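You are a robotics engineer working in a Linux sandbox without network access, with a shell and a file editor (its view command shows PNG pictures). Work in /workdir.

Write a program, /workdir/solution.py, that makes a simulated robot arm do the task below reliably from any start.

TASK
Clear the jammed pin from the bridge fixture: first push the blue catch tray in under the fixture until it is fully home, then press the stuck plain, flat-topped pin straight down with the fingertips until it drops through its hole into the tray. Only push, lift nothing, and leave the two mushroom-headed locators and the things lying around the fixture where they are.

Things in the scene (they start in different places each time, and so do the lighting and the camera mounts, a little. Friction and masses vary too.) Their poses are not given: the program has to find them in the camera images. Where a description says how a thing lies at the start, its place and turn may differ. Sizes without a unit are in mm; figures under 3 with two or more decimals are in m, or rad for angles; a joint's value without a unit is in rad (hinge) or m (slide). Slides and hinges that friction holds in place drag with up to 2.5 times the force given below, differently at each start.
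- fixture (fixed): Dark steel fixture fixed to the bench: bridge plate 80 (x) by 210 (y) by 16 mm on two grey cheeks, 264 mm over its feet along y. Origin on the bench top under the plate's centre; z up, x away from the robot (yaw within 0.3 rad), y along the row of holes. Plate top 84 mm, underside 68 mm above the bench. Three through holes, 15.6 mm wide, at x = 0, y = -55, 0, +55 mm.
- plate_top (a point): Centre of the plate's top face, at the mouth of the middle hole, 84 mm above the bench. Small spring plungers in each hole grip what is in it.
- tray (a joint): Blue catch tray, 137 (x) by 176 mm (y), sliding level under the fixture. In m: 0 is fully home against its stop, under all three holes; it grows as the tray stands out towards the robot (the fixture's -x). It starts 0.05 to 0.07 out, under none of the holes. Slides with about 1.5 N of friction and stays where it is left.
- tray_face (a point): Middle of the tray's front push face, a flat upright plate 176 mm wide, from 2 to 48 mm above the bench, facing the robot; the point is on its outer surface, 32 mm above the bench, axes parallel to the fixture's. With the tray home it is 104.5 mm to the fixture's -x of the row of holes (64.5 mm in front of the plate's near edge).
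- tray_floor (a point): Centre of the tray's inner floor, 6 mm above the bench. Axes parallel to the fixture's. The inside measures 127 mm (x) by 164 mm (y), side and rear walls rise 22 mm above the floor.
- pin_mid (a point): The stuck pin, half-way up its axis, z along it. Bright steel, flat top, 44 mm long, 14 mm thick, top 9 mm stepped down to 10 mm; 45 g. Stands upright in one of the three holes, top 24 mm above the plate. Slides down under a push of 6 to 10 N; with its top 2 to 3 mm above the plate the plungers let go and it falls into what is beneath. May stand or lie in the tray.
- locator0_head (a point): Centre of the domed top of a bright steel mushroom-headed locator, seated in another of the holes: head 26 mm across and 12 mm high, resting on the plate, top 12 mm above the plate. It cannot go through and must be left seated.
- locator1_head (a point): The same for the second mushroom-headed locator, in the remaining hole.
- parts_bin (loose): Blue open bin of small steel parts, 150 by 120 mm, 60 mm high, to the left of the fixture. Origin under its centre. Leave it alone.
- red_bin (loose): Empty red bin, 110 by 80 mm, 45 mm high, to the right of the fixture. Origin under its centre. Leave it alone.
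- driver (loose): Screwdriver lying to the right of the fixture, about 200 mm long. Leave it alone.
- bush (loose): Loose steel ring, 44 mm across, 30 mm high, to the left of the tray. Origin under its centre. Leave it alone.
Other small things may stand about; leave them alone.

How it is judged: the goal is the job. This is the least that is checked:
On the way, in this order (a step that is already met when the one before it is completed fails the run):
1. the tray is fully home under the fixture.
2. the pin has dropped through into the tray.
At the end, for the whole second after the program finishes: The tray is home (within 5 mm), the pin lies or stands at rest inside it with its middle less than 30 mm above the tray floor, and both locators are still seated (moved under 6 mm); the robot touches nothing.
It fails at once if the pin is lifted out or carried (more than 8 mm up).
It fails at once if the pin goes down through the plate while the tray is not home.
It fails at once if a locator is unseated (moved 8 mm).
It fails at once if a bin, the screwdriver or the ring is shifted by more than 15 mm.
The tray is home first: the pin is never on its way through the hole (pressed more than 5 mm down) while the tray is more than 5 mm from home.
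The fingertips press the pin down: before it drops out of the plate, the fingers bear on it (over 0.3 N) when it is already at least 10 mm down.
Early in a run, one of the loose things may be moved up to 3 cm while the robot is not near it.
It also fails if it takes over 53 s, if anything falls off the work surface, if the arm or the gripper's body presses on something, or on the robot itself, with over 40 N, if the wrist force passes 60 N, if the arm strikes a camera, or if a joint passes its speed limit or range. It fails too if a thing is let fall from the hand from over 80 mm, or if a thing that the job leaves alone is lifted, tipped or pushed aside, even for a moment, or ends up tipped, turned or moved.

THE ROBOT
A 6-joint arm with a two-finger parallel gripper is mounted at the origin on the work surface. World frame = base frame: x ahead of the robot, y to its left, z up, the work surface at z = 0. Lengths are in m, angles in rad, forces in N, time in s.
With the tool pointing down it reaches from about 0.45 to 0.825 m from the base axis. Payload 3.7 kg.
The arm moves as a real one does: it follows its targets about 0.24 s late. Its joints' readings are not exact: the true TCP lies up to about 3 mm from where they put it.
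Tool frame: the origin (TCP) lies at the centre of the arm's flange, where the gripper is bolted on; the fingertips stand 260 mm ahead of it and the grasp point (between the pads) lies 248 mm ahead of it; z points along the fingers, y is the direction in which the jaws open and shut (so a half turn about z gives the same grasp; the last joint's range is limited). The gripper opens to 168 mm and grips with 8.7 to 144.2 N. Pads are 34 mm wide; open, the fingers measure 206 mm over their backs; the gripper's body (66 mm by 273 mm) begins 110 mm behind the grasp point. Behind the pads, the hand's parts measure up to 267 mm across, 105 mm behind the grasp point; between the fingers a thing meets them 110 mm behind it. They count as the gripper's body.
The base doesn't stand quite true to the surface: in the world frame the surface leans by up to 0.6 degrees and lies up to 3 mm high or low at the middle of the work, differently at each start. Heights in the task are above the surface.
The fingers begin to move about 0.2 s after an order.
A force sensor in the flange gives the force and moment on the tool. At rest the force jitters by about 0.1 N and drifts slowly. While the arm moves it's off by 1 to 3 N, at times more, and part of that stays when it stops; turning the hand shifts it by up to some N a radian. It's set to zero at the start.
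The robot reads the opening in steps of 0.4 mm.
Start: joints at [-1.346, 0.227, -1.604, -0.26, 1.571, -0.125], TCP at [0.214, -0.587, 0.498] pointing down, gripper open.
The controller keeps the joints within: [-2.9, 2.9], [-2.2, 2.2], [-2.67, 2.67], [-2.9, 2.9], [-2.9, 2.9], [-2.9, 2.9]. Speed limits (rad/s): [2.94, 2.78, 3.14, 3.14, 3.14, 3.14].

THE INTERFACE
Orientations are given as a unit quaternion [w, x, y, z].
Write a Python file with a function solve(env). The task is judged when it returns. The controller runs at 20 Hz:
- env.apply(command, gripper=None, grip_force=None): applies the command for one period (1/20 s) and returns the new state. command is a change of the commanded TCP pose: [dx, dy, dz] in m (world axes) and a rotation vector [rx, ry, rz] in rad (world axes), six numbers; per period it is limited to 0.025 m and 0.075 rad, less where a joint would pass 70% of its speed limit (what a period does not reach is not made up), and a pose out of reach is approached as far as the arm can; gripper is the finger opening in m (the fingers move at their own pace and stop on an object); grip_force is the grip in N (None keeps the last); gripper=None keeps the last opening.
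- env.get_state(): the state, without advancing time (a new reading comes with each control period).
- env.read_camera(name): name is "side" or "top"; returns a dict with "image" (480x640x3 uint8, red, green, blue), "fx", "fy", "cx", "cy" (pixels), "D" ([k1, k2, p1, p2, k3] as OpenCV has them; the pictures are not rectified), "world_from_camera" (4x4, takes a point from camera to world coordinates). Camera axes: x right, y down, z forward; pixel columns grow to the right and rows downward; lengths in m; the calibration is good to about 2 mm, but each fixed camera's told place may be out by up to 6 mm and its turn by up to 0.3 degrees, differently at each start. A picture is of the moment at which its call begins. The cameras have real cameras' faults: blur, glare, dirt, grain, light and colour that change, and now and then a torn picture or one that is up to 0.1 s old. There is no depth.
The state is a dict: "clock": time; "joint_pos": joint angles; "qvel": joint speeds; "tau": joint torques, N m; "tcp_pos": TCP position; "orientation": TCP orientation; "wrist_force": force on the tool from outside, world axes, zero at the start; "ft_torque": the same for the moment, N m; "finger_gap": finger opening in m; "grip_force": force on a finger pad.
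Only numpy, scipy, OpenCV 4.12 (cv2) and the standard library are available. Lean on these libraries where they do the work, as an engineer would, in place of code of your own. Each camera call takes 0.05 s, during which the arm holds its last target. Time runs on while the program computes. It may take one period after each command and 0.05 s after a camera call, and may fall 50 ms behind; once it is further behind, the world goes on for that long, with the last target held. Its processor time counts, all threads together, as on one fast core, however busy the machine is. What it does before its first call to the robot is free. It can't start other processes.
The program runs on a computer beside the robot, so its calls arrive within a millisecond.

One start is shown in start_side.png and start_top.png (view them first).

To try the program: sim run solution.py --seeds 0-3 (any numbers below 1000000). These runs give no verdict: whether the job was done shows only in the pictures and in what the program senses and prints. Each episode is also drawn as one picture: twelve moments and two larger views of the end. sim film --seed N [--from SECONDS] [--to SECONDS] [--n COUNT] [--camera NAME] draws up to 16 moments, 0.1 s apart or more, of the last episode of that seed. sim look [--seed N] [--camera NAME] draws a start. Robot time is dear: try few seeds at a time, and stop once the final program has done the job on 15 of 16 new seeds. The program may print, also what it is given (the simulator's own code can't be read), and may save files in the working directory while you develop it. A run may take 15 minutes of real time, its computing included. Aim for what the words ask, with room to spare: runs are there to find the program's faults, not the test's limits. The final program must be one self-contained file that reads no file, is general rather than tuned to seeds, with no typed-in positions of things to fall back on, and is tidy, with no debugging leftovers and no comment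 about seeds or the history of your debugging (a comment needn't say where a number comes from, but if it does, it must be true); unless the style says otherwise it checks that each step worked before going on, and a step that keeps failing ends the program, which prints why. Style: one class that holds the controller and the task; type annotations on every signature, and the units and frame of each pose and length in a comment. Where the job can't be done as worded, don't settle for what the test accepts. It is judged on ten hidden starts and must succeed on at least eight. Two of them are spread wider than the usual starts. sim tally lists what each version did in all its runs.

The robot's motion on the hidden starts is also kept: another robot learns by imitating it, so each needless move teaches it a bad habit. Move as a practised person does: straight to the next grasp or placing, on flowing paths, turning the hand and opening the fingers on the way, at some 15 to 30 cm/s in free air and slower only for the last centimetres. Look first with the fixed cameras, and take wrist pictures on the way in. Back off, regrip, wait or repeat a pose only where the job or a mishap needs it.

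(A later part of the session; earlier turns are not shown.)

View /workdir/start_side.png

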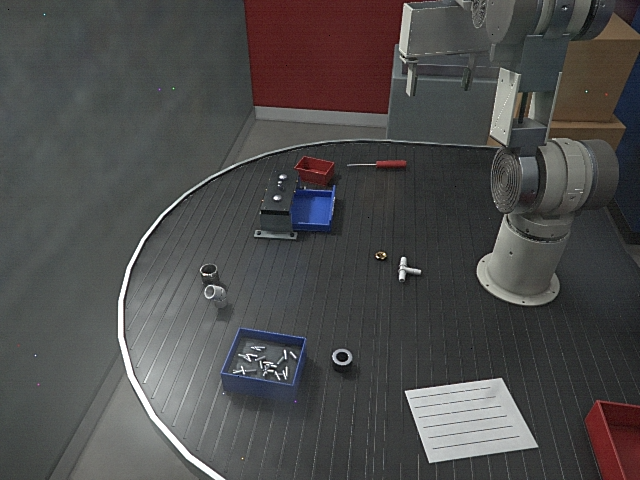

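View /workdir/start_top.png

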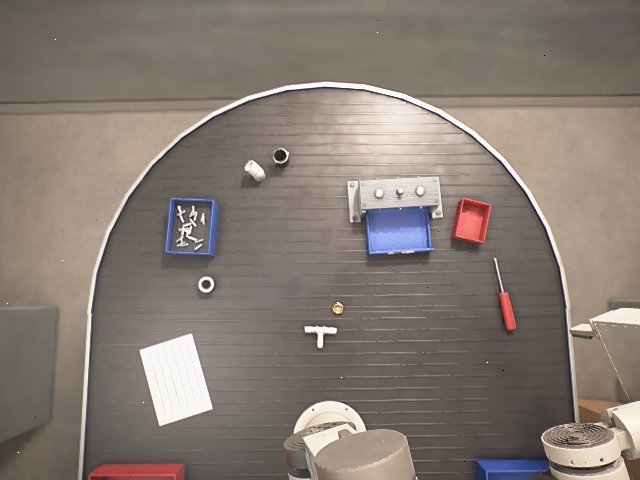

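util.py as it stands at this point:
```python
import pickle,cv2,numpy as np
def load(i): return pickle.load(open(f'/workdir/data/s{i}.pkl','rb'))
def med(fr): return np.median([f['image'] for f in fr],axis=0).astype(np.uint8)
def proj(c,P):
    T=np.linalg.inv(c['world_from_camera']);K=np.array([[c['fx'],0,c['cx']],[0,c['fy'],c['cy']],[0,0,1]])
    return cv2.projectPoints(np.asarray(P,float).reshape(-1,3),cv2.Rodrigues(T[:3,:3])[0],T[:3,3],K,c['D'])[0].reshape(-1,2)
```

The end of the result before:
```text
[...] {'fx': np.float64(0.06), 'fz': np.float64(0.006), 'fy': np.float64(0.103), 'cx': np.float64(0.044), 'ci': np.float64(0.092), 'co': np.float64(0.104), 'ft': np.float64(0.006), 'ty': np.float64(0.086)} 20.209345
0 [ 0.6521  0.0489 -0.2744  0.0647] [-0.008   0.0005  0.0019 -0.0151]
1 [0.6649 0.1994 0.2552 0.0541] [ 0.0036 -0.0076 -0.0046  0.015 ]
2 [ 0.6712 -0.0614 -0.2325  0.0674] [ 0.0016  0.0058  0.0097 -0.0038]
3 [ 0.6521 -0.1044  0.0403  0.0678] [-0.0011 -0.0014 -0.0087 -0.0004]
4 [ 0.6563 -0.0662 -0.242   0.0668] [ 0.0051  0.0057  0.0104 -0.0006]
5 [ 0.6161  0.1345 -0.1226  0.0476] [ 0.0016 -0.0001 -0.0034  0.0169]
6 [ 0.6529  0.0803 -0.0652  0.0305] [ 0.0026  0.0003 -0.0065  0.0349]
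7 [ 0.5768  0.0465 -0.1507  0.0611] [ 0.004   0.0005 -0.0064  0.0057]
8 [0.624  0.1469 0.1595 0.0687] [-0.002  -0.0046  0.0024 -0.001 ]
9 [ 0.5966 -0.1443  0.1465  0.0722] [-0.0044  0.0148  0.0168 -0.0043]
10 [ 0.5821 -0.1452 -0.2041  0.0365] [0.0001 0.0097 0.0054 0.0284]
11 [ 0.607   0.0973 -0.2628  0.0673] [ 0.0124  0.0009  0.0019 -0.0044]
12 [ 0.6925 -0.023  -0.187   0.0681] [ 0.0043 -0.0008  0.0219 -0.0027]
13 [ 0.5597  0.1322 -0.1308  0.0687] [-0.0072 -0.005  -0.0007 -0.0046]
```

```bash
cd /workdir; python3 -c "
import cv2;print(cv2.imread('pics/look_1.png').shape)"; sim look --seed 100 --camera top; sim look --seed 100 --camera side; python3 -c "
import cv2;print(cv2.imread('pics/look_2.png').shape)"; sim tally
cat > probe.py <<'E'
import numpy as np, pickle
from scipy.spatial.transform import Rotation as R
def solve(env):
    L=[];s=env.get_state();cmd=s['tcp_pos'].copy();I={}
    rot=R.from_quat(s['orientation'],scalar_first=True)
    yaw=-.131;c=np.array([.556,.130,0]);ex=np.array([np.cos(yaw),np.sin(yaw),0]);Z=np.array([0,0,1.])
    def step(d,r=np.zeros(3)):
        nonlocal cmd,s
        s=env.apply(np.r_[d,r],0.0,40);cmd=cmd+d;L.append(dict(s,cmd=cmd))
    def go(p,T,rv=np.zeros(3)):
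        n=int(T*20);u=np.linspace(0,1,n+1);d=p-cmd
        for k in np.diff(3*u**2-2*u**3): step(d*k,rv*k)
    def hold(n):
        for _ in range(n): step(np.zeros(3))
    def snap(k): I[k]=[env.read_camera(n) for n in('top','side')]
    go(c-.215*ex+.40*Z,3.5,(R.from_euler('xz',[np.pi,yaw])*rot.inv()).as_rotvec())
    go(c-.215*ex+.287*Z,1.2);hold(14);snap('pre')
    print('err',s['tcp_pos']-cmd,s['joint_pos'])
    if np.linalg.norm(s['tcp_pos']-cmd)>.004: cmd=s['tcp_pos'].copy()
    go(c-.135*ex+.287*Z,1.8,(R.from_euler('xz',[np.pi,yaw])*R.from_quat(s['orientation'],scalar_first=True).inv()).as_rotvec());f0=s['wrist_force']
    for i in range(60):
        step(ex*.0005)
        if -(s['wrist_force']-f0)@ex>7:break
    hold(10);snap('home')
    go(cmd-.01*ex,.4);go(cmd+.11*Z,1);go(c+.385*Z,1.3);hold(10);snap('over');f0=s['wrist_force']
    for i in range(100):
        step(-Z*.0005)
        if (s['wrist_force']-f0)[2]>22:break
    hold(2);go(cmd+.06*Z,1);hold(10);snap('end')
    pickle.dump((L,I),open('/workdir/probe.pkl','wb'))
E
sim run probe.py --seeds 13
python3 - <<'E'
import pickle,numpy as np
np.set_printoptions(precision=2,suppress=True,linewidth=200)
L,I=pickle.load(open('/workdir/probe.pkl','rb'))
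for i,s in enumerate(L):
    if i%4==0 or 160<i<195 or i>275 and i%2==0: print(i,'%.2f'%s['clock'],s['tcp_pos']*1e3,(s['cmd']-s['tcp_pos'])*1e3,s['wrist_force'],s['ft_torque'],s['joint_pos'] if i<130 else '',round(s['finger_gap'],3))
E
```

```text
(480, 640, 3)
picture: /workdir/pics/look_2.png
picture: /workdir/pics/look_3.png
(480, 640, 3)
version 1, cap.py: 2 runs, on seeds 0-1; peak wrist force 0 N, highest fall 0 mm, largest shift of a thing to be left alone 0 mm
version 2, cap.py: 12 runs, on seeds 2-13; peak wrist force 0 N, highest fall 0 mm, largest shift of a thing to be left alone 0 mm
The program as it stands hasn't run.
seed 13: stopped at 9.01 s: the force at the wrist passed 60 N (9.01 s)
  peaks (forces smoothed over 0.04 s; joint_speed as a share of its limit): {'wrist_N': 62.4, 'joint_speed': 0.32}
  printed:
    err [0.00892388 0.00399391 0.00397435] [ 0.22929832  0.05368596 -2.67209142 -1.14954272  1.5685865   0.36033728]
seed 13 drawn, picture: /workdir/pics/film_15_13.png
1 run
Traceback (most recent call last):
  File "<stdin>", line 3, in <module>
FileNotFoundError: [Errno 2] No such file or directory: '/workdir/probe.pkl'
```

View /workdir/pics/film_15_13.png

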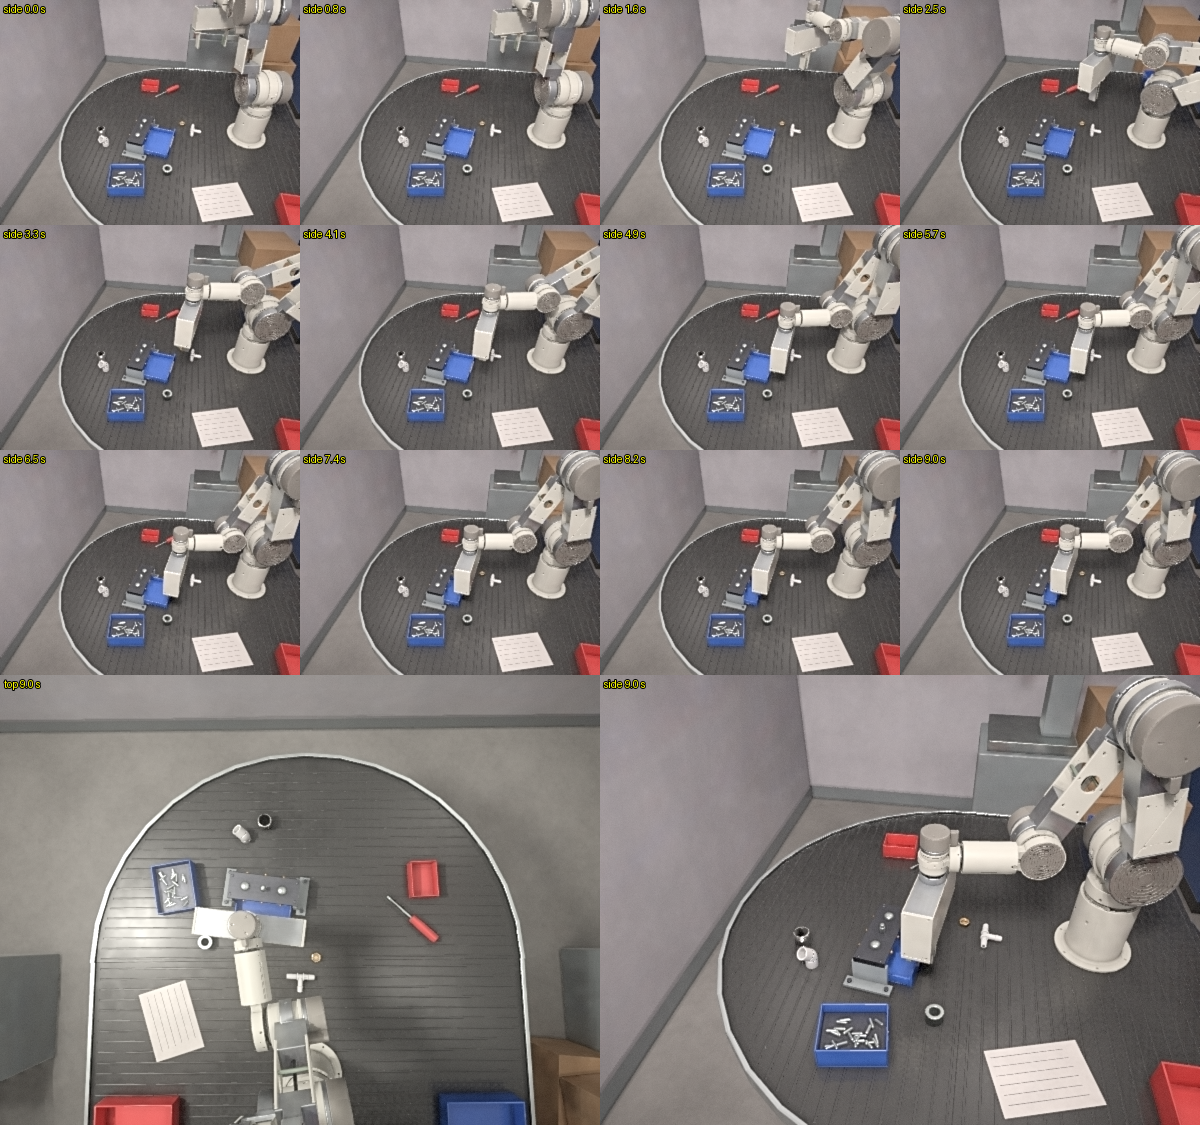

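```bash
cd /workdir; cat > probe.py <<'E'
import numpy as np, pickle
from scipy.spatial.transform import Rotation as R
def solve(env):
    F=open('/workdir/probe.pkl','wb');s=env.get_state();cmd=s['tcp_pos'].copy()
    rot=R.from_quat(s['orientation'],scalar_first=True)
    yaw=-.131;c=np.array([.556,.130,0]);ex=np.array([np.cos(yaw),np.sin(yaw),0]);Z=np.array([0,0,1.]);ey=np.cross(Z,ex)
    def step(d,r=np.zeros(3)):
        nonlocal cmd,s
        s=env.apply(np.r_[d,r],0.0,40);cmd=cmd+d;pickle.dump(dict(s,cmd=cmd),F);F.flush()
    def go(p,T,rv=np.zeros(3)):
        n=int(T*20);u=np.linspace(0,1,n+1);d=p-cmd
        for k in np.diff(3*u**2-2*u**3): step(d*k,rv*k)
    def hold(n):
        for _ in range(n): step(np.zeros(3))
    def snap(k): pickle.dump([env.read_camera(n) for n in('top','side')],open(f'/workdir/snap_{k}.pkl','wb'))
    go(c-.175*ex+.40*Z,3.5,(R.from_euler('xz',[np.pi,yaw])*rot.inv()).as_rotvec())
    go(c-.175*ex+.287*Z,1.2,ey*.17);hold(14)
    go(c-.133*ex+.287*Z,1.5,-ey*.17);hold(8);f0=s['wrist_force']
    for i in range(90):
        step(ex*.0003)
        if -(s['wrist_force']-f0)@ex>6:break
    step(-ex*.002);hold(10)
    go(cmd-.01*ex,.4);go(cmd+.11*Z,1);go(c+.378*Z,1.3);hold(10);snap('over');f0=s['wrist_force']
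    for i in range(160):
        step(-Z*.0003)
        if (s['wrist_force']-f0)[2]>28:break
    step(Z*.004);go(cmd+.06*Z,1);hold(10);snap('end')
E
sim run probe.py --seeds 13
cat >> util.py <<'E'
def stream(p):
    f=open(p,'rb');L=[]
    try:
        while 1:L.append(pickle.load(f))
    except EOFError: return L
E
python3 - <<'E'
from util import *
np.set_printoptions(precision=2,suppress=True,linewidth=200)
L=stream('probe.pkl')
F=np.array([s['wrist_force'] for s in L]);ch=np.convolve(np.r_[0,np.linalg.norm(np.diff(F,axis=0),axis=1)>1.2],np.ones(5),'same')
for i,s in enumerate(L):
    if i%5==0 or ch[i]: print(i,'%.2f'%s['clock'],s['tcp_pos']*1e3,(s['cmd']-s['tcp_pos'])*1e3,s['wrist_force'],s['ft_torque'],s['joint_pos'] if i<130 else '',round(s['finger_gap'],3))
E
```

```text
seed 13: ran (22.1 s)
  peaks (forces smoothed over 0.04 s; joint_speed as a share of its limit): {'wrist_N': 47.19, 'joint_speed': 0.3}
seed 13 drawn, picture: /workdir/pics/film_16_13.png
1 run
0 0.05 [ 214.19 -587.14  497.46] [ 0.13  0.45 -0.03] [-0.17 -0.03  0.02] [-0.01  0.   -0.01] [-1.35  0.23 -1.61 -0.26  1.57 -0.13] 0.168
5 0.30 [ 214.42 -585.06  496.9 ] [ 3.29 13.29 -1.43] [ 0.11 -0.78  0.  ] [-0.08  0.03 -0.02] [-1.35  0.22 -1.61 -0.26  1.57 -0.13] 0.158
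9 0.50 [ 217.39 -572.46  495.88] [ 6.15 26.31 -3.79] [ 0.09 -0.61  0.3 ] [-0.09  0.02 -0.01] [-1.34  0.19 -1.65 -0.27  1.57 -0.14] 0.128
10 0.55 [ 218.6  -567.49  495.46] [ 6.78 29.42 -4.43] [ 0.91 -0.78 -0.38] [-0.06  0.02 -0.04] [-1.33  0.18 -1.67 -0.28  1.57 -0.14] 0.12
11 0.60 [ 219.95 -561.86  494.94] [ 7.4  32.5  -5.06] [ 0.11 -1.65  0.21] [-0.06  0.    0.  ] [-1.33  0.17 -1.69 -0.28  1.57 -0.14] 0.112
12 0.65 [ 221.43 -555.61  494.21] [ 8.04 35.55 -5.56] [ 0.3  -1.34  0.2 ] [-0.07  0.03  0.  ] [-1.32  0.15 -1.71 -0.29  1.57 -0.15] 0.105
13 0.70 [ 223.06 -548.69  493.37] [ 8.66 38.5  -6.02] [ 0.18 -0.92  0.49] [-0.05  0.02 -0.01] [-1.32  0.14 -1.73 -0.29  1.57 -0.15] 0.097
14 0.75 [ 224.8  -541.12  492.43] [ 9.28 41.35 -6.44] [ 0.92 -1.79 -0.33] [-0.07  0.02  0.01] [-1.31  0.12 -1.75 -0.3   1.57 -0.16] 0.089
15 0.80 [ 226.73 -532.89  491.4 ] [ 9.84 44.06 -6.86] [ 1.38 -1.57  0.24] [-0.08  0.02 -0.  ] [-1.3   0.1  -1.78 -0.3   1.57 -0.16] 0.081
16 0.85 [ 228.77 -524.09  490.31] [10.41 46.68 -7.28] [ 1.17 -2.11  0.34] [-0.07  0.02  0.01] [-1.3   0.08 -1.8  -0.31  1.57 -0.17] 0.074
17 0.90 [ 230.95 -514.68  489.21] [10.93 49.17 -7.74] [-0.06 -2.32 -0.74] [-0.04  0.01 -0.  ] [-1.29  0.06 -1.83 -0.31  1.57 -0.17] 0.066
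18 0.95 [ 233.27 -504.71  487.91] [11.41 51.52 -8.07] [-0.63 -2.02  0.11] [-0.06  0.01  0.  ] [-1.28  0.03 -1.86 -0.32  1.57 -0.18] 0.058
19 1.00 [ 235.72 -494.19  486.64] [11.85 53.75 -8.48] [ 0.41 -1.24  0.36] [-0.07  0.01  0.  ] [-1.27  0.01 -1.89 -0.32  1.57 -0.18] 0.05
20 1.05 [ 238.28 -483.18  485.34] [12.29 55.87 -8.91] [ 0.22 -1.54  0.71] [-0.05  0.01  0.01] [-1.26 -0.02 -1.92 -0.33  1.57 -0.19] 0.042
21 1.10 [ 240.93 -471.66  483.87] [12.71 57.86 -9.21] [ 0.22 -2.5  -0.01] [-0.04  0.01  0.01] [-1.25 -0.04 -1.95 -0.33  1.57 -0.19] 0.034
22 1.15 [ 243.73 -459.67  482.35] [13.06 59.7  -9.51] [ 0.82 -1.64  0.59] [-0.04  0.02  0.01] [-1.23 -0.07 -1.98 -0.34  1.57 -0.2 ] 0.027
23 1.20 [ 246.62 -447.26  480.85] [13.38 61.44 -9.88] [ 0.34 -1.68  0.27] [-0.05  0.02 -0.01] [-1.22 -0.1  -2.01 -0.34  1.57 -0.2 ] 0.019
24 1.25 [ 249.58 -434.44  479.19] [ 13.7   63.05 -10.12] [-0.01 -1.37 -0.67] [-0.04  0.01  0.02] [-1.21 -0.13 -2.04 -0.34  1.57 -0.21] 0.011
25 1.30 [ 252.62 -421.25  477.56] [ 14.    64.53 -10.42] [-0.3  -0.92 -0.49] [-0.01  0.02  0.01] [-1.19 -0.16 -2.07 -0.34  1.57 -0.21] 0.004
26 1.35 [ 255.78 -407.69  475.88] [ 14.23  65.9  -10.72] [-1.04 -0.66 -0.54] [-0.01  0.02  0.02] [-1.17 -0.19 -2.1  -0.34  1.57 -0.22] 0.002
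27 1.40 [ 258.98 -393.87  474.29] [ 14.47  67.2  -11.12] [-0.2  -0.08 -0.35] [-0.01  0.01  0.  ] [-1.16 -0.22 -2.13 -0.34  1.57 -0.22] 0.0
28 1.45 [ 262.32 -379.69  472.66] [ 14.61  68.33 -11.51] [ 0.21 -1.61 -0.37] [-0.03  0.01  0.01] [-1.14 -0.25 -2.16 -0.34  1.57 -0.22] 0.0
29 1.50 [ 265.64 -365.26  470.87] [ 14.81  69.37 -11.75] [ 1.55 -1.64  0.7 ] [-0.01  0.01  0.02] [-1.12 -0.28 -2.19 -0.34  1.57 -0.22] 0.0
30 1.55 [ 269.06 -350.51  468.94] [ 14.94  70.22 -11.88] [-0.29 -1.81 -0.07] [0.   0.01 0.02] [-1.09 -0.31 -2.22 -0.33  1.57 -0.22] 0.0
31 1.60 [ 272.5  -335.58  467.02] [ 15.07  70.99 -12.02] [ 0.86 -0.74  0.06] [0.01 0.   0.02] [-1.07 -0.35 -2.24 -0.33  1.57 -0.22] 0.0
32 1.65 [ 276.02 -320.45  465.06] [ 15.14  71.63 -12.14] [-0.18 -2.18  0.07] [-0.01  0.01  0.03] [-1.05 -0.38 -2.27 -0.32  1.57 -0.22] 0.0
33 1.70 [ 279.57 -305.13  463.09] [ 15.19  72.13 -12.25] [ 1.34 -2.71  0.97] [0.02 0.   0.04] [-1.02 -0.41 -2.3  -0.32  1.57 -0.21] 0.0
34 1.75 [ 283.13 -289.71  461.1 ] [ 15.23  72.57 -12.35] [ 0.93 -2.15  1.49] [-0.    0.01  0.05] [-0.99 -0.44 -2.32 -0.31  1.57 -0.21] 0.0
35 1.80 [ 286.73 -274.16  459.11] [ 15.24  72.87 -12.45] [-0.59 -2.16  0.31] [0.02 0.   0.03] [-0.96 -0.47 -2.34 -0.3   1.57 -0.2 ] 0.0
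36 1.85 [ 290.34 -258.52  457.01] [ 15.23  73.06 -12.44] [-0.84 -2.26  0.65] [0.01 0.01 0.04] [-0.93 -0.5  -2.36 -0.29  1.57 -0.19] 0.0
37 1.90 [ 293.96 -242.83  455.  ] [ 15.19  73.14 -12.51] [-0.63 -4.11  0.59] [ 0.01 -0.    0.05] [-0.9  -0.53 -2.38 -0.29  1.57 -0.18] 0.0
38 1.95 [ 297.6  -227.08  452.93] [ 15.12  73.1  -12.5 ] [-0.16 -4.03  0.11] [ 0.03 -0.    0.05] [-0.86 -0.56 -2.4  -0.28  1.57 -0.17] 0.0
39 2.00 [ 301.25 -211.35  450.89] [ 15.02  72.95 -12.51] [ 1.42 -4.64 -0.99] [0.02 0.03 0.05] [-0.83 -0.59 -2.42 -0.27  1.57 -0.16] 0.0
40 2.05 [ 304.87 -195.63  448.79] [ 14.92  72.7  -12.45] [ 1.49 -3.26 -0.05] [ 0.02 -0.01  0.06] [-0.79 -0.61 -2.44 -0.26  1.57 -0.14] 0.0
41 2.10 [ 308.47 -179.96  446.69] [ 14.8   72.34 -12.37] [ 0.88 -2.82  0.97] [0.03 0.02 0.05] [-0.75 -0.63 -2.45 -0.26  1.57 -0.13] 0.0
42 2.15 [ 312.06 -164.37  444.64] [ 14.64  71.88 -12.32] [ 1.17 -3.19  0.19] [0.04 0.01 0.05] [-0.71 -0.65 -2.47 -0.25  1.57 -0.11] 0.0
43 2.20 [ 315.62 -148.85  442.6 ] [ 14.48  71.27 -12.24] [-0.37 -2.44  0.5 ] [0.07 0.03 0.06] [-0.67 -0.67 -2.48 -0.25  1.57 -0.09] 0.0
44 2.25 [ 319.15 -133.44  440.51] [ 14.29  70.55 -12.09] [ 2.06 -4.54  0.07] [0.04 0.01 0.06] [-0.62 -0.68 -2.49 -0.25  1.57 -0.07] 0.0
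45 2.30 [ 322.6  -118.18  438.31] [ 14.12  69.72 -11.79] [ 0.54 -3.34  0.28] [0.04 0.04 0.07] [-0.58 -0.69 -2.5  -0.25  1.57 -0.05] 0.0
46 2.35 [ 326.   -103.06  436.07] [ 13.94  68.75 -11.41] [ 0.28 -2.78 -1.03] [0.05 0.03 0.08] [-0.54 -0.69 -2.51 -0.25  1.57 -0.03] 0.0
47 2.40 [329.38 -88.14 434.04] [ 13.7   67.67 -11.2 ] [-0.69 -3.07  0.07] [0.06 0.02 0.07] [-0.49 -0.69 -2.52 -0.26  1.57 -0.01] 0.0
48 2.45 [332.66 -73.41 432.16] [ 13.49  66.43 -11.11] [ 0.8  -3.02  0.51] [0.04 0.01 0.08] [-0.45 -0.69 -2.52 -0.26  1.57  0.01] 0.0
49 2.50 [335.85 -58.97 430.46] [ 13.29  65.12 -11.14] [ 1.18 -2.56  0.97] [0.06 0.   0.06] [-0.4  -0.69 -2.53 -0.27  1.57  0.04] 0.0
50 2.55 [338.98 -44.77 428.72] [ 13.06  63.67 -11.07] [ 0.23 -2.24  0.56] [0.04 0.   0.08] [-0.36 -0.68 -2.53 -0.28  1.57  0.06] 0.0
51 2.60 [342.07 -30.86 426.95] [ 12.77  62.09 -10.93] [ 1.11 -3.03  1.39] [0.05 0.01 0.09] [-0.32 -0.67 -2.53 -0.3   1.57  0.08] 0.0
52 2.65 [345.08 -17.27 425.12] [ 12.46  60.39 -10.67] [ 0.88 -3.85  0.02] [0.05 0.02 0.08] [-0.28 -0.66 -2.53 -0.31  1.57  0.1 ] 0.0
53 2.70 [348.01  -4.02 423.31] [ 12.13  58.57 -10.36] [ 2.78 -3.03  0.16] [ 0.05 -0.04  0.09] [-0.24 -0.64 -2.53 -0.33  1.57  0.12] 0.0
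54 2.75 [350.73   8.91 421.1 ] [11.9  56.57 -9.59] [ 1.68 -2.87  0.56] [ 0.05 -0.01  0.09] [-0.2  -0.63 -2.53 -0.34  1.57  0.14] 0.0
55 2.80 [353.31  21.43 418.83] [11.69 54.47 -8.69] [ 1.27 -2.43  0.25] [0.06 0.05 0.1 ] [-0.16 -0.61 -2.53 -0.36  1.57  0.16] 0.0
56 2.85 [355.87  33.54 416.94] [11.38 52.23 -8.11] [ 1.7  -3.34 -0.21] [0.06 0.01 0.1 ] [-0.13 -0.59 -2.53 -0.38  1.57  0.18] 0.0
57 2.90 [358.4   45.17 415.36] [10.96 49.9  -7.75] [ 0.42 -2.75  0.41] [ 0.08 -0.    0.1 ] [-0.09 -0.56 -2.53 -0.4   1.57  0.19] 0.0
58 2.95 [360.82  56.37 413.86] [10.52 47.41 -7.4 ] [ 1.89 -2.86  0.69] [0.07 0.   0.08] [-0.06 -0.54 -2.52 -0.41  1.57  0.21] 0.0
59 3.00 [363.13  67.06 412.41] [10.05 44.81 -7.01] [ 0.25 -3.25  0.45] [ 0.08 -0.01  0.11] [-0.03 -0.52 -2.52 -0.43  1.57  0.22] 0.0
60 3.05 [365.3   77.24 411.  ] [ 9.57 42.07 -6.58] [ 1.09 -3.   -0.15] [0.08 0.01 0.1 ] [-0.   -0.5  -2.51 -0.45  1.57  0.24] 0.0
61 3.10 [367.37  86.86 409.67] [ 9.04 39.21 -6.14] [ 0.58 -3.07  0.72] [ 0.08 -0.    0.11] [ 0.02 -0.47 -2.5  -0.46  1.57  0.25] 0.0
62 3.15 [369.31  95.92 408.39] [ 8.48 36.22 -5.66] [-0.13 -2.59  1.34] [0.1  0.01 0.1 ] [ 0.05 -0.45 -2.5  -0.48  1.57  0.26] 0.0
63 3.20 [371.08 104.37 407.19] [ 7.92 33.11 -5.16] [ 2.08 -3.43  0.35] [ 0.08 -0.03  0.1 ] [ 0.07 -0.43 -2.49 -0.49  1.57  0.27] 0.0
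64 3.25 [372.74 112.21 406.08] [ 7.3  29.87 -4.66] [ 2.57 -3.69  1.43] [0.08 0.   0.1 ] [ 0.09 -0.41 -2.49 -0.5   1.57  0.28] 0.0
65 3.30 [374.26 119.39 405.06] [ 6.66 26.49 -4.14] [ 1.35 -4.29  0.07] [0.09 0.   0.1 ] [ 0.11 -0.4  -2.48 -0.51  1.57  0.29] 0.0
66 3.35 [375.63 125.88 404.13] [ 5.97 23.02 -3.61] [ 1.7  -2.86 -0.  ] [0.11 0.01 0.1 ] [ 0.13 -0.38 -2.47 -0.52  1.57  0.29] 0.0
67 3.40 [376.85 131.66 403.27] [ 5.25 19.42 -3.04] [ 1.97 -3.37 -0.85] [0.11 0.   0.1 ] [ 0.14 -0.36 -2.47 -0.53  1.57  0.3 ] 0.0
68 3.45 [378.04 136.69 402.69] [ 4.35 15.72 -2.63] [ 1.97 -3.36  0.16] [0.1  0.01 0.12] [ 0.15 -0.35 -2.46 -0.54  1.57  0.3 ] 0.0
69 3.50 [379.14 140.92 402.22] [ 3.36 11.94 -2.22] [ 0.98 -2.71  0.04] [ 0.11 -0.01  0.1 ] [ 0.16 -0.34 -2.46 -0.55  1.57  0.31] 0.0
70 3.55 [380.07 144.31 401.81] [ 2.43  8.55 -2.38] [ 2.22 -3.15  0.29] [ 0.11 -0.02  0.11] [ 0.17 -0.33 -2.45 -0.55  1.57  0.31] 0.0
71 3.60 [380.81 146.88 401.44] [ 1.69  5.98 -3.66] [ 2.5  -3.31 -0.11] [ 0.1  -0.03  0.12] [ 0.18 -0.32 -2.45 -0.56  1.57  0.31] 0.0
72 3.65 [381.35 148.71 401.13] [ 1.15  4.15 -5.98] [ 2.41 -3.75  0.24] [ 0.09 -0.02  0.1 ] [ 0.18 -0.32 -2.45 -0.56  1.57  0.32] 0.0
73 3.70 [381.7  149.92 400.73] [ 0.8   2.94 -9.1 ] [ 1.66 -3.91 -0.18] [ 0.06 -0.01  0.11] [ 0.18 -0.31 -2.45 -0.56  1.57  0.32] 0.0
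74 3.75 [381.98 150.68 400.02] [  0.52   2.18 -12.69] [ 1.03 -3.39  0.49] [0.05 0.04 0.12] [ 0.18 -0.31 -2.45 -0.57  1.57  0.32] 0.0
75 3.80 [382.38 151.22 399.12] [  0.12   1.64 -16.78] [ 2.16 -4.22  1.39] [ 0.03 -0.05  0.12] [ 0.19 -0.3  -2.45 -0.57  1.57  0.32] 0.0
76 3.85 [382.69 151.59 397.36] [ -0.19   1.27 -20.59] [ 1.89 -3.72  0.93] [ 0.03 -0.07  0.11] [ 0.19 -0.3  -2.45 -0.58  1.57  0.32] 0.0
77 3.90 [382.8  151.85 394.28] [ -0.3    1.01 -23.58] [ 2.47 -3.72  1.63] [ 0.06 -0.04  0.08] [ 0.19 -0.29 -2.45 -0.58  1.57  0.32] 0.0
78 3.95 [382.81 152.06 390.17] [ -0.31   0.8  -25.93] [ 1.6  -3.61  2.04] [ 0.02 -0.03  0.09] [ 0.19 -0.28 -2.46 -0.59  1.58  0.32] 0.0
79 4.00 [382.78 152.22 385.21] [ -0.28   0.64 -27.71] [ 2.75 -4.69  1.31] [-0.   -0.05  0.1 ] [ 0.19 -0.27 -2.46 -0.6   1.58  0.32] 0.0
80 4.05 [382.79 152.38 379.83] [ -0.29   0.48 -29.29] [ 1.9  -4.43  0.6 ] [ 0.02 -0.08  0.09] [ 0.19 -0.26 -2.47 -0.61  1.58  0.32] 0.0
81 4.10 [382.82 152.52 374.03] [ -0.32   0.34 -30.53] [ 2.4  -4.01  0.46] [ 0.01 -0.1   0.1 ] [ 0.19 -0.25 -2.47 -0.62  1.58  0.32] 0.0
85 4.30 [382.8  153.16 347.96] [ -0.3   -0.3  -31.66] [ 2.85 -4.26  0.62] [ 0.02 -0.18  0.12] [ 0.19 -0.18 -2.5  -0.67  1.59  0.32] 0.0
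87 4.40 [382.73 153.31 334.34] [ -0.23  -0.45 -29.68] [ 3.13 -4.36  0.72] [ 0.   -0.22  0.11] [ 0.19 -0.15 -2.51 -0.7   1.6   0.32] 0.0
88 4.45 [382.7  153.31 327.68] [ -0.2   -0.45 -28.01] [ 2.43 -5.14  1.15] [ 0.01 -0.27  0.12] [ 0.19 -0.13 -2.51 -0.71  1.6   0.32] 0.0
89 4.50 [382.69 153.29 321.23] [ -0.19  -0.44 -25.86] [ 3.16 -4.03  0.45] [-0.   -0.29  0.11] [ 0.19 -0.11 -2.52 -0.72  1.61  0.31] 0.0
90 4.55 [382.64 153.29 315.08] [ -0.14  -0.43 -23.22] [ 2.83 -4.65  1.03] [ 0.   -0.3   0.09] [ 0.19 -0.09 -2.52 -0.74  1.61  0.31] 0.0
91 4.60 [382.58 153.28 309.36] [ -0.08  -0.42 -20.13] [ 2.7  -4.27  0.54] [-0.01 -0.35  0.09] [ 0.19 -0.07 -2.52 -0.75  1.61  0.31] 0.0
95 4.80 [382.39 153.09 293.12] [ 0.1  -0.23 -6.12] [ 2.75 -3.89 -0.07] [-0.   -0.39  0.1 ] [ 0.18 -0.02 -2.53 -0.78  1.62  0.31] 0.0
100 5.05 [382.59 152.93 289.3 ] [-0.09 -0.07 -2.3 ] [ 3.21 -3.98  1.12] [-0.03 -0.42  0.1 ] [ 0.18 -0.01 -2.53 -0.8   1.62  0.31] 0.0
105 5.30 [382.54 152.88 288.45] [-0.04 -0.02 -1.45] [ 3.18 -3.59  0.8 ] [-0.01 -0.42  0.09] [ 0.18 -0.01 -2.54 -0.8   1.62  0.31] 0.0
110 5.55 [382.54 152.84 288.07] [ 1.12 -0.13 -1.07] [ 2.92 -3.89  0.95] [-0.02 -0.41  0.11] [ 0.18 -0.01 -2.54 -0.8   1.62  0.31] 0.0
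115 5.80 [384.11 152.56 287.66] [ 5.69 -0.67 -0.66] [ 2.26 -3.36  0.58] [-0.01 -0.36  0.1 ] [ 0.18  0.01 -2.54 -0.82  1.62  0.31] 0.0
116 5.85 [385.03 152.44 287.57] [ 6.46 -0.77 -0.57] [ 2.44 -2.92  0.8 ] [-0.02 -0.35  0.09] [ 0.18  0.01 -2.53 -0.83  1.62  0.31] 0.0
117 5.90 [386.23 152.27 287.57] [ 7.07 -0.84 -0.57] [ 1.33 -3.28  1.14] [-0.01 -0.37  0.1 ] [ 0.18  0.02 -2.53 -0.84  1.62  0.31] 0.0
118 5.95 [387.63 152.13 287.65] [ 7.56 -0.94 -0.65] [ 1.86 -3.52  1.42] [-0.01 -0.34  0.11] [ 0.18  0.02 -2.53 -0.85  1.62  0.31] 0.0
119 6.00 [389.21 151.95 287.73] [ 7.95 -1.02 -0.73] [ 2.4  -3.41  1.08] [-0.02 -0.35  0.1 ] [ 0.18  0.03 -2.53 -0.86  1.61  0.31] 0.0
120 6.05 [390.8  151.75 287.72] [ 8.38 -1.09 -0.72] [ 2.77 -3.99  1.18] [-0.02 -0.34  0.11] [ 0.18  0.04 -2.53 -0.87  1.61  0.31] 0.0
124 6.25 [398.18 150.78 287.69] [ 9.28 -1.2  -0.69] [ 2.38 -3.65  0.75] [-0.02 -0.27  0.09] [ 0.17  0.08 -2.52 -0.93  1.6   0.3 ] 0.0
125 6.30 [400.17 150.51 287.66] [ 9.32 -1.2  -0.66] [ 2.33 -3.45  0.45] [ 0.01 -0.24  0.11] [ 0.17  0.09 -2.52 -0.95  1.6   0.3 ] 0.0
126 6.35 [402.07 150.25 287.47] [ 9.38 -1.21 -0.47] [-1.58 -3.95  4.07] [-0.05  0.77  0.06] [ 0.17  0.1  -2.52 -0.96  1.6   0.3 ] 0.0
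127 6.40 [404.09 150.01 287.47] [ 9.26 -1.21 -0.47] [-0.21 -3.72  4.89] [-0.07  0.65  0.04] [ 0.17  0.11 -2.51 -0.98  1.59  0.3 ] 0.0
128 6.45 [406.11 149.76 287.46] [ 9.03 -1.2  -0.46] [-0.57 -4.05  3.99] [-0.07  0.65  0.06] [ 0.17  0.12 -2.51 -0.99  1.59  0.3 ] 0.0
129 6.50 [408.1  149.48 287.45] [ 8.73 -1.15 -0.45] [-0.55 -3.75  3.33] [-0.06  0.66  0.05] [ 0.17  0.14 -2.51 -1.01  1.59  0.3 ] 0.0
130 6.55 [410.04 149.25 287.4 ] [ 8.36 -1.12 -0.4 ] [-0.13 -3.84  3.8 ] [-0.06  0.66  0.06]  0.0
131 6.60 [411.92 148.97 287.37] [ 7.89 -1.03 -0.37] [-1.27 -3.51  3.1 ] [-0.03  0.64  0.05]  0.0
132 6.65 [413.71 148.75 287.32] [ 7.35 -0.97 -0.32] [-1.26 -3.63  2.37] [0.02 0.65 0.07]  0.0
133 6.70 [415.41 148.51 287.31] [ 6.7  -0.87 -0.31] [-1.2  -3.32  1.29] [0.08 0.66 0.05]  0.0
134 6.75 [416.93 148.32 287.26] [ 6.05 -0.79 -0.26] [-1.43 -3.58  0.48] [0.14 0.66 0.07]  0.0
135 6.80 [418.31 148.13 287.19] [ 5.3  -0.69 -0.19] [-0.6  -3.3  -1.02] [0.21 0.68 0.06]  0.0
136 6.85 [419.58 147.96 287.16] [ 4.42 -0.57 -0.16] [-0.92 -3.4  -2.31] [0.27 0.68 0.08]  0.0
137 6.90 [420.64 147.82 287.1 ] [ 3.5  -0.44 -0.1 ] [-1.64 -2.8  -2.83] [0.29 0.69 0.07]  0.0
138 6.95 [421.56 147.7  287.13] [ 2.58 -0.32 -0.13] [-1.35 -2.3  -3.03] [0.28 0.7  0.06]  0.0
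139 7.00 [422.33 147.59 287.26] [ 1.81 -0.21 -0.26] [-0.36 -3.49 -2.61] [0.26 0.69 0.07]  0.0
140 7.05 [422.89 147.49 287.39] [ 1.25 -0.12 -0.39] [-0.15 -4.13 -2.37] [0.21 0.71 0.05]  0.0
141 7.10 [423.27 147.45 287.54] [ 0.87 -0.08 -0.54] [-0.42 -3.3  -3.12] [0.18 0.73 0.05]  0.0
145 7.30 [423.95 147.36 288.12] [ 0.19  0.01 -1.12] [-0.73 -3.6  -2.32] [0.07 0.75 0.06]  0.0
150 7.55 [424.47 147.33 288.1 ] [ 1.16 -0.15 -1.1 ] [-0.79 -4.21 -1.52] [-0.03  0.79  0.04]  0.0
155 7.80 [425.8  147.13 288.13] [ 1.31 -0.15 -1.13] [-0.88 -4.15 -1.94] [-0.1   0.81  0.03]  0.0
160 8.05 [427.28 146.95 288.1 ] [ 1.32 -0.16 -1.1 ] [-1.31 -4.32 -0.4 ] [-0.11  0.76  0.05]  0.0
165 8.30 [428.77 146.77 288.07] [ 1.32 -0.18 -1.07] [-1.16 -3.44  0.54] [-0.11  0.76  0.05]  0.0
170 8.55 [430.24 146.58 288.06] [ 1.33 -0.19 -1.06] [-0.7  -3.66  1.45] [-0.06  0.74  0.05]  0.0
175 8.80 [431.73 146.34 288.01] [ 1.34 -0.15 -1.01] [-1.18 -3.87  2.31] [-0.02  0.7   0.05]  0.0
180 9.05 [433.21 146.19 288.02] [ 1.34 -0.19 -1.02] [-0.48 -3.18  2.93] [0.02 0.67 0.04]  0.0
183 9.20 [434.07 146.04 287.95] [ 1.37 -0.16 -0.95] [-1.17 -3.58  2.74] [-0.01  0.67  0.04]  0.0
184 9.25 [434.39 145.99 287.94] [ 1.35 -0.15 -0.94] [-1.05 -3.54  2.72] [-0.01  0.68  0.06]  0.0
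185 9.30 [434.62 145.97 287.86] [ 1.42 -0.17 -0.86] [-9.74 -4.41 12.13] [-0.34  3.   -0.11]  0.0
186 9.35 [434.76 145.96 287.73] [-0.71  0.11 -0.73] [-11.32  -4.26  12.98] [-0.31  3.36 -0.12]  0.0
187 9.40 [434.89 145.95 287.63] [-0.83  0.11 -0.63] [-13.01  -3.98  14.32] [-0.34  3.75 -0.17]  0.0
188 9.45 [434.87 145.97 287.6 ] [-0.82  0.1  -0.6 ] [-10.41  -3.89  11.33] [-0.26  3.07 -0.11]  0.0
189 9.50 [434.88 145.99 287.6 ] [-0.83  0.08 -0.6 ] [-10.06  -4.25  11.17] [-0.24  3.08 -0.11]  0.0
190 9.55 [434.89 145.98 287.63] [-0.84  0.09 -0.63] [-10.14  -3.75  11.22] [-0.26  3.07 -0.14]  0.0
191 9.60 [434.87 145.97 287.6 ] [-0.82  0.1  -0.6 ] [-8.27 -3.84 11.31] [-0.17  2.61 -0.07]  0.0
192 9.65 [434.86 145.98 287.6 ] [-0.81  0.09 -0.6 ] [-3.7  -3.34  5.59] [0.04 1.43 0.  ]  0.0
193 9.70 [434.85 145.97 287.63] [-0.8   0.1  -0.63] [-2.54 -3.42  4.8 ] [0.08 1.11 0.02]  0.0
194 9.75 [434.82 145.96 287.6 ] [-0.77  0.11 -0.6 ] [-1.29 -3.09  3.72] [0.14 0.8  0.06]  0.0
195 9.80 [434.78 145.97 287.62] [-0.72  0.1  -0.62] [ 0.72 -3.17  1.05] [0.22 0.22 0.09]  0.0
196 9.85 [434.68 145.93 287.62] [-0.63  0.14 -0.62] [ 1.73 -3.88  0.05] [0.01 0.02 0.1 ]  0.0
197 9.90 [434.58 145.94 287.68] [-0.96  0.18 -0.68] [ 1.92 -3.63 -0.01] [ 0.03 -0.    0.12]  0.0
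198 9.95 [434.43 145.89 287.67] [-1.92  0.38 -0.67] [ 1.91 -3.58  0.05] [ 0.03 -0.    0.11]  0.0
200 10.05 [433.95 145.82 287.76] [-4.85  0.9  -0.76] [ 2.22 -3.85 -0.07] [ 0.01 -0.03  0.1 ]  0.0
205 10.30 [428.17 146.66 287.84] [-4.03  0.71 -0.05] [ 1.89 -3.51  0.12] [0.02 0.01 0.1 ]  0.0
209 10.50 [424.98 147.29 289.58] [-0.84  0.08 14.61] [ 2.08 -3.82 -0.18] [ 0.04 -0.    0.11]  0.0
210 10.55 [424.55 147.27 291.14] [-0.42  0.11 19.62] [ 2.   -3.88 -0.19] [ 0.04 -0.01  0.11]  0.0
211 10.60 [424.04 147.21 293.61] [ 0.1   0.17 24.38] [ 1.96 -4.65 -1.57] [-0.    0.02  0.1 ]  0.0
212 10.65 [423.81 147.2  297.48] [ 0.33  0.17 28.24] [ 1.54 -3.99 -1.23] [0.01 0.   0.11]  0.0
213 10.70 [423.81 147.22 302.53] [ 0.32  0.16 31.24] [ 2.22 -3.14 -0.4 ] [ 0.03 -0.01  0.1 ]  0.0
214 10.75 [423.92 147.27 308.49] [ 0.22  0.11 33.51] [ 2.09 -3.63 -1.58] [ 0.02 -0.03  0.1 ]  0.0
215 10.80 [424.05 147.28 315.17] [ 0.09  0.1  35.06] [ 2.06 -3.31 -1.37] [ 0.03 -0.01  0.09]  0.0
216 10.85 [424.17 147.32 322.37] [-0.03  0.05 35.91] [ 2.84 -3.54 -0.99] [ 0.03 -0.04  0.1 ]  0.0
217 10.90 [424.28 147.33 330.03] [-0.14  0.04 35.98] [ 2.23 -3.39 -0.88] [ 0.04 -0.02  0.1 ]  0.0
218 10.95 [424.37 147.36 337.93] [-0.23  0.01 35.31] [ 2.1  -3.31  0.28] [ 0.04 -0.    0.07]  0.0
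219 11.00 [424.42 147.36 345.92] [-0.28  0.01 33.9 ] [ 1.43 -3.68 -0.84] [ 0.03 -0.02  0.09]  0.0
220 11.05 [424.44 147.4  353.87] [-0.3  -0.03 31.69] [ 1.46 -2.72 -0.33] [ 0.02 -0.    0.12]  0.0
221 11.10 [424.43 147.4  361.51] [-0.29 -0.03 28.81] [ 1.89 -3.47  0.16] [ 0.02 -0.01  0.11]  0.0
225 11.30 [424.06 147.35 386.59] [ 0.65 -0.05 10.33] [ 2.32 -2.79  1.49] [0.   0.02 0.09]  0.0
227 11.40 [423.97 147.32 393.6 ] [ 5.03 -0.58  2.7 ] [ 1.84 -3.76  0.83] [0.01 0.03 0.09]  0.0
228 11.45 [424.32 147.39 395.31] [ 8.22 -1.12  0.48] [ 1.56 -3.6   0.56] [0.01 0.06 0.09]  0.0
229 11.50 [425.18 147.48 396.18] [11.71 -1.79 -1.02] [ 0.65 -3.28 -0.32] [0.03 0.09 0.11]  0.0
230 11.55 [426.77 147.45 396.68] [15.2  -2.43 -2.25] [ 0.61 -3.67  0.12] [0.04 0.08 0.1 ]  0.0
231 11.60 [429.15 147.22 396.74] [18.52 -2.95 -3.13] [ 0.96 -3.23  0.54] [0.05 0.05 0.1 ]  0.0
232 11.65 [432.31 146.78 396.2 ] [21.6  -3.33 -3.49] [ 0.31 -3.98 -0.97] [0.03 0.11 0.1 ]  0.0
233 11.70 [436.24 146.19 395.5 ] [24.36 -3.62 -3.76] [ 0.65 -4.24  0.08] [0.04 0.1  0.11]  0.0
234 11.75 [440.91 145.49 394.82] [26.75 -3.85 -4.09] [ 0.83 -3.26 -0.15] [0.04 0.07 0.08]  0.0
235 11.80 [446.17 144.73 394.06] [28.8  -4.06 -4.39] [ 0.78 -3.32  0.34] [0.04 0.05 0.11]  0.0
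237 11.90 [458.06 143.09 392.24] [32.   -4.41 -4.74] [ 1.54 -3.68 -0.17] [0.02 0.06 0.12]  0.0
238 11.95 [464.61 142.22 391.16] [33.05 -4.53 -4.75] [ 2.08 -4.34  0.42] [0.04 0.05 0.11]  0.0
239 12.00 [471.49 141.33 390.14] [33.68 -4.63 -4.81] [ 1.76 -3.88 -0.96] [0.03 0.03 0.12]  0.0
240 12.05 [478.6  140.4  389.03] [33.88 -4.67 -4.76] [ 1.3  -4.78 -0.28] [ 0.03 -0.    0.1 ]  0.0
241 12.10 [485.87 139.41 387.9 ] [33.67 -4.6  -4.65] [ 1.51 -3.81 -0.1 ] [ 0.03 -0.01  0.1 ]  0.0
242 12.15 [493.19 138.45 386.71] [33.04 -4.52 -4.42] [ 1.1  -3.33  0.03] [ 0.02 -0.    0.1 ]  0.0
244 12.25 [507.65 136.49 384.35] [30.52 -4.15 -3.78] [ 1.54 -3.48 -0.02] [ 0.04 -0.04  0.09]  0.0
245 12.30 [514.59 135.57 383.18] [28.65 -3.89 -3.34] [ 1.71 -3.94  1.07] [ 0.03 -0.02  0.12]  0.0
246 12.35 [521.25 134.65 382.09] [26.35 -3.55 -2.88] [ 1.88 -3.15 -0.24] [ 0.02 -0.04  0.09]  0.0
247 12.40 [527.52 133.8  380.96] [23.62 -3.16 -2.26] [ 1.93 -3.49  0.96] [ 0.03 -0.04  0.09]  0.0
248 12.45 [533.29 132.99 380.01] [20.49 -2.69 -1.69] [ 1.47 -3.38 -0.11] [ 0.03 -0.07  0.1 ]  0.0
249 12.50 [538.51 132.29 379.14] [16.92 -2.22 -1.06] [ 3.15 -3.67  0.27] [ 0.01 -0.06  0.09]  0.0
250 12.55 [543.05 131.64 378.56] [12.95 -1.64 -0.56] [ 2.11 -3.66  0.17] [ 0.02 -0.08  0.12]  0.0
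251 12.60 [546.79 131.14 378.26] [ 9.21 -1.14 -0.26] [ 2.66 -3.4  -0.4 ] [ 0.01 -0.12  0.12]  0.0
255 12.80 [553.9  130.26 378.88] [ 2.1  -0.26 -0.88] [ 1.8  -3.5   0.28] [ 0.02 -0.03  0.1 ]  0.0
260 13.05 [555.53 130.14 379.47] [ 0.47 -0.14 -1.47] [ 1.4  -3.88  0.78] [0.   0.02 0.1 ]  0.0
265 13.40 [555.94 130.   378.58] [ 0.06  0.   -2.08] [ 1.58 -4.12  0.59] [0.02 0.04 0.12]  0.0
270 13.65 [556.32 130.02 377.84] [-0.32 -0.02 -2.84] [ 1.85 -3.81  0.78] [ 0.02 -0.    0.09]  0.0
275 13.90 [556.08 130.   375.91] [-0.08  0.   -2.41] [ 2.01 -3.61  0.37] [0.03 0.01 0.12]  0.0
280 14.15 [556.02 130.01 374.34] [-0.02 -0.01 -2.34] [ 1.97 -3.68  0.27] [0.02 0.01 0.12]  0.0
285 14.40 [555.99 129.99 372.8 ] [ 0.01  0.01 -2.3 ] [ 2.14 -3.62  0.46] [ 0.02 -0.    0.1 ]  0.0
290 14.65 [556.   129.99 371.32] [-0.    0.01 -2.32] [ 2.62 -3.62 -0.27] [ 0.01 -0.01  0.11]  0.0
295 14.90 [555.99 129.99 369.79] [ 0.01  0.01 -2.29] [ 1.85 -3.82  0.19] [0.01 0.02 0.11]  0.0
300 15.15 [556.01 129.95 368.3 ] [-0.01  0.05 -2.3 ] [ 1.83 -3.67  0.41] [0.01 0.01 0.1 ]  0.0
301 15.20 [555.99 129.96 367.97] [ 0.01  0.04 -2.27] [ 1.83 -3.59 -0.05] [0.01 0.01 0.08]  0.0
302 15.25 [555.99 129.98 367.68] [ 0.01  0.02 -2.28] [ 2.01 -3.14  0.56] [0.   0.02 0.08]  0.0
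303 15.30 [556.02 129.98 367.41] [-0.02  0.02 -2.31] [ 2.17 -2.95  1.79] [0.07 0.04 0.09]  0.0
304 15.35 [556.05 129.99 367.26] [-0.05  0.01 -2.46] [ 1.7  -3.16  2.9 ] [0.12 0.09 0.1 ]  0.0
305 15.40 [556.08 130.01 367.1 ] [-0.08 -0.01 -2.6 ] [ 1.73 -2.74  4.33] [0.17 0.12 0.1 ]  0.0
306 15.45 [556.12 130.01 366.99] [-0.12 -0.01 -2.79] [ 1.61 -3.22  4.6 ] [0.17 0.12 0.1 ]  0.0
307 15.50 [556.09 130.04 366.68] [-0.09 -0.04 -2.78] [ 1.75 -2.91  4.48] [0.17 0.09 0.12]  0.0
310 15.65 [556.05 129.99 365.54] [-0.05  0.01 -2.54] [ 1.52 -3.68  3.86] [0.13 0.07 0.12]  0.0
315 15.90 [556.01 130.01 363.84] [-0.01 -0.01 -2.34] [ 2.02 -3.58  4.49] [-0.01  0.1   0.1 ]  0.0
320 16.15 [555.99 130.   362.3 ] [ 0.01  0.   -2.3 ] [ 2.16 -3.98  4.54] [-0.    0.07  0.11]  0.0
325 16.40 [556.   130.   360.79] [-0.    0.   -2.29] [ 1.78 -3.86  4.34] [-0.    0.09  0.11]  0.0
330 16.65 [556.   129.98 359.28] [ 0.    0.02 -2.28] [ 2.18 -3.74  4.65] [0.  0.1 0.1]  0.0
335 16.90 [555.99 130.02 357.78] [ 0.01 -0.02 -2.28] [ 2.36 -3.85  4.74] [-0.02  0.1   0.09]  0.0
340 17.15 [556.   129.99 356.31] [ 0.    0.01 -2.31] [ 2.   -3.81  4.03] [-0.02  0.09  0.1 ]  0.0
345 17.40 [555.99 129.98 354.8 ] [ 0.01  0.02 -2.3 ] [ 1.66 -3.49  4.31] [0.01 0.09 0.08]  0.0
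350 17.65 [555.98 129.99 353.26] [ 0.02  0.01 -2.26] [ 1.65 -3.76  4.86] [-0.01  0.11  0.09]  0.0
355 17.90 [556.   129.98 351.79] [ 0.    0.02 -2.29] [ 1.37 -3.81  4.66] [-0.01  0.1   0.11]  0.0
360 18.15 [555.98 129.99 350.29] [ 0.02  0.01 -2.29] [ 1.68 -3.93  4.82] [-0.    0.12  0.11]  0.0
363 18.30 [555.97 129.99 349.36] [ 0.03  0.01 -2.26] [ 1.75 -3.9   3.61] [-0.01  0.07  0.11]  0.0
364 18.35 [555.96 130.01 349.01] [ 0.04 -0.01 -2.21] [ 1.72 -3.27  3.14] [-0.02  0.06  0.1 ]  0.0
365 18.40 [555.94 130.01 348.63] [ 0.06 -0.01 -2.13] [ 1.2  -3.36  2.05] [0.   0.11 0.09]  0.0
366 18.45 [555.88 129.97 348.1 ] [ 0.12  0.03 -1.9 ] [ 1.92 -3.46  0.38] [0.03 0.02 0.1 ]  0.0
367 18.50 [555.85 129.96 347.71] [ 0.15  0.04 -1.81] [ 2.11 -4.01  0.11] [0.01 0.02 0.08]  0.0
368 18.55 [555.87 129.99 347.42] [ 0.13  0.01 -1.82] [ 2.13 -3.82  0.31] [0.03 0.01 0.09]  0.0
370 18.65 [555.94 129.98 347.03] [ 0.06  0.02 -2.03] [ 2.19 -4.02  0.65] [0.02 0.   0.1 ]  0.0
375 18.90 [555.97 130.   345.75] [ 0.03 -0.   -2.25] [ 2.19 -3.82  0.92] [0.01 0.01 0.09]  0.0
377 19.00 [555.97 129.98 345.12] [ 0.03  0.02 -2.22] [ 2.12 -3.95  0.44] [0.01 0.02 0.1 ]  0.0
378 19.05 [555.98 130.   344.89] [ 0.02 -0.   -2.29] [ 2.26 -4.08  0.85] [0.03 0.03 0.1 ]  0.0
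379 19.10 [556.01 129.98 344.76] [-0.01  0.02 -2.46] [-14.47  -6.99  22.23] [-0.45  4.95  0.35]  0.0
380 19.15 [555.98 129.98 344.73] [ 0.02  0.02 -2.73] [-21.34  -7.71  28.83] [-0.67  6.9   0.42]  0.0
381 19.20 [555.9  130.   344.67] [ 0.1  -0.    1.33] [-25.85  -8.4   34.22] [-0.75  8.22  0.45]  0.0
382 19.25 [555.87 129.98 344.7 ] [0.13 0.02 1.74] [-28.78  -8.6   38.69] [-0.82  9.02  0.47]  0.0
383 19.30 [555.86 129.98 344.73] [0.14 0.02 2.95] [-18.43  -6.92  27.04] [-0.44  6.04  0.38]  0.0
384 19.35 [555.81 129.96 344.85] [0.19 0.04 4.8 ] [ 4.49 -2.91  2.71] [ 0.23 -0.5   0.09]  0.0
385 19.40 [555.67 129.96 344.86] [0.33 0.04 7.38] [ 2.29 -3.41  0.04] [ 0.02 -0.03  0.11]  0.0
386 19.45 [555.55 129.95 345.26] [ 0.45  0.05 10.12] [ 1.83 -3.73 -0.44] [0.02 0.03 0.1 ]  0.0
387 19.50 [555.57 129.94 346.47] [ 0.43  0.06 12.49] [ 2.27 -3.82 -0.95] [0.01 0.01 0.09]  0.0
390 19.65 [555.89 129.97 354.76] [ 0.11  0.03 16.76] [ 1.95 -4.12 -0.62] [ 0.01 -0.02  0.1 ]  0.0
394 19.85 [556.09 129.99 370.65] [-0.09  0.01 18.44] [ 1.73 -3.51 -0.1 ] [ 0.03 -0.01  0.1 ]  0.0
395 19.90 [556.1 130.  374.9] [-0.1  -0.   18.14] [ 2.13 -4.   -0.66] [ 0.02 -0.01  0.1 ]  0.0
396 19.95 [556.13 129.99 379.24] [-0.13  0.01 17.38] [ 2.04 -2.74 -0.47] [ 0.02 -0.02  0.09]  0.0
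397 20.00 [556.15 129.96 383.49] [-0.15  0.04 16.27] [ 2.71 -3.38 -0.36] [ 0.02 -0.01  0.11]  0.0
398 20.05 [556.15 130.   387.6 ] [-0.15 -0.   14.75] [ 1.82 -2.84  0.08] [ 0.02 -0.02  0.1 ]  0.0
399 20.10 [556.15 130.01 391.44] [-0.15 -0.01 12.88] [ 1.54 -4.43 -0.15] [ 0.03 -0.01  0.12]  0.0
400 20.15 [556.13 129.99 394.91] [-0.13  0.01 10.65] [ 0.34 -4.28  0.85] [ 0.01 -0.    0.12]  0.0
401 20.20 [556.1  129.99 398.06] [-0.1   0.01  7.94] [ 1.66 -4.6   0.29] [ 0.03 -0.01  0.12]  0.0
402 20.25 [556.09 130.01 400.66] [-0.09 -0.01  5.34] [ 1.69 -3.61  0.23] [ 0.03 -0.02  0.11]  0.0
403 20.30 [556.08 129.99 402.71] [-0.08  0.01  3.29] [ 1.81 -3.37  0.07] [ 0.02 -0.01  0.09]  0.0
405 20.40 [556.04 129.98 405.01] [-0.04  0.02  0.99] [ 2.4  -4.17  0.26] [ 0.03 -0.01  0.1 ]  0.0
410 20.65 [556.03 129.97 406.03] [-0.03  0.03 -0.03] [ 2.44 -3.84 -0.53] [ 0.02 -0.02  0.09]  0.0
```

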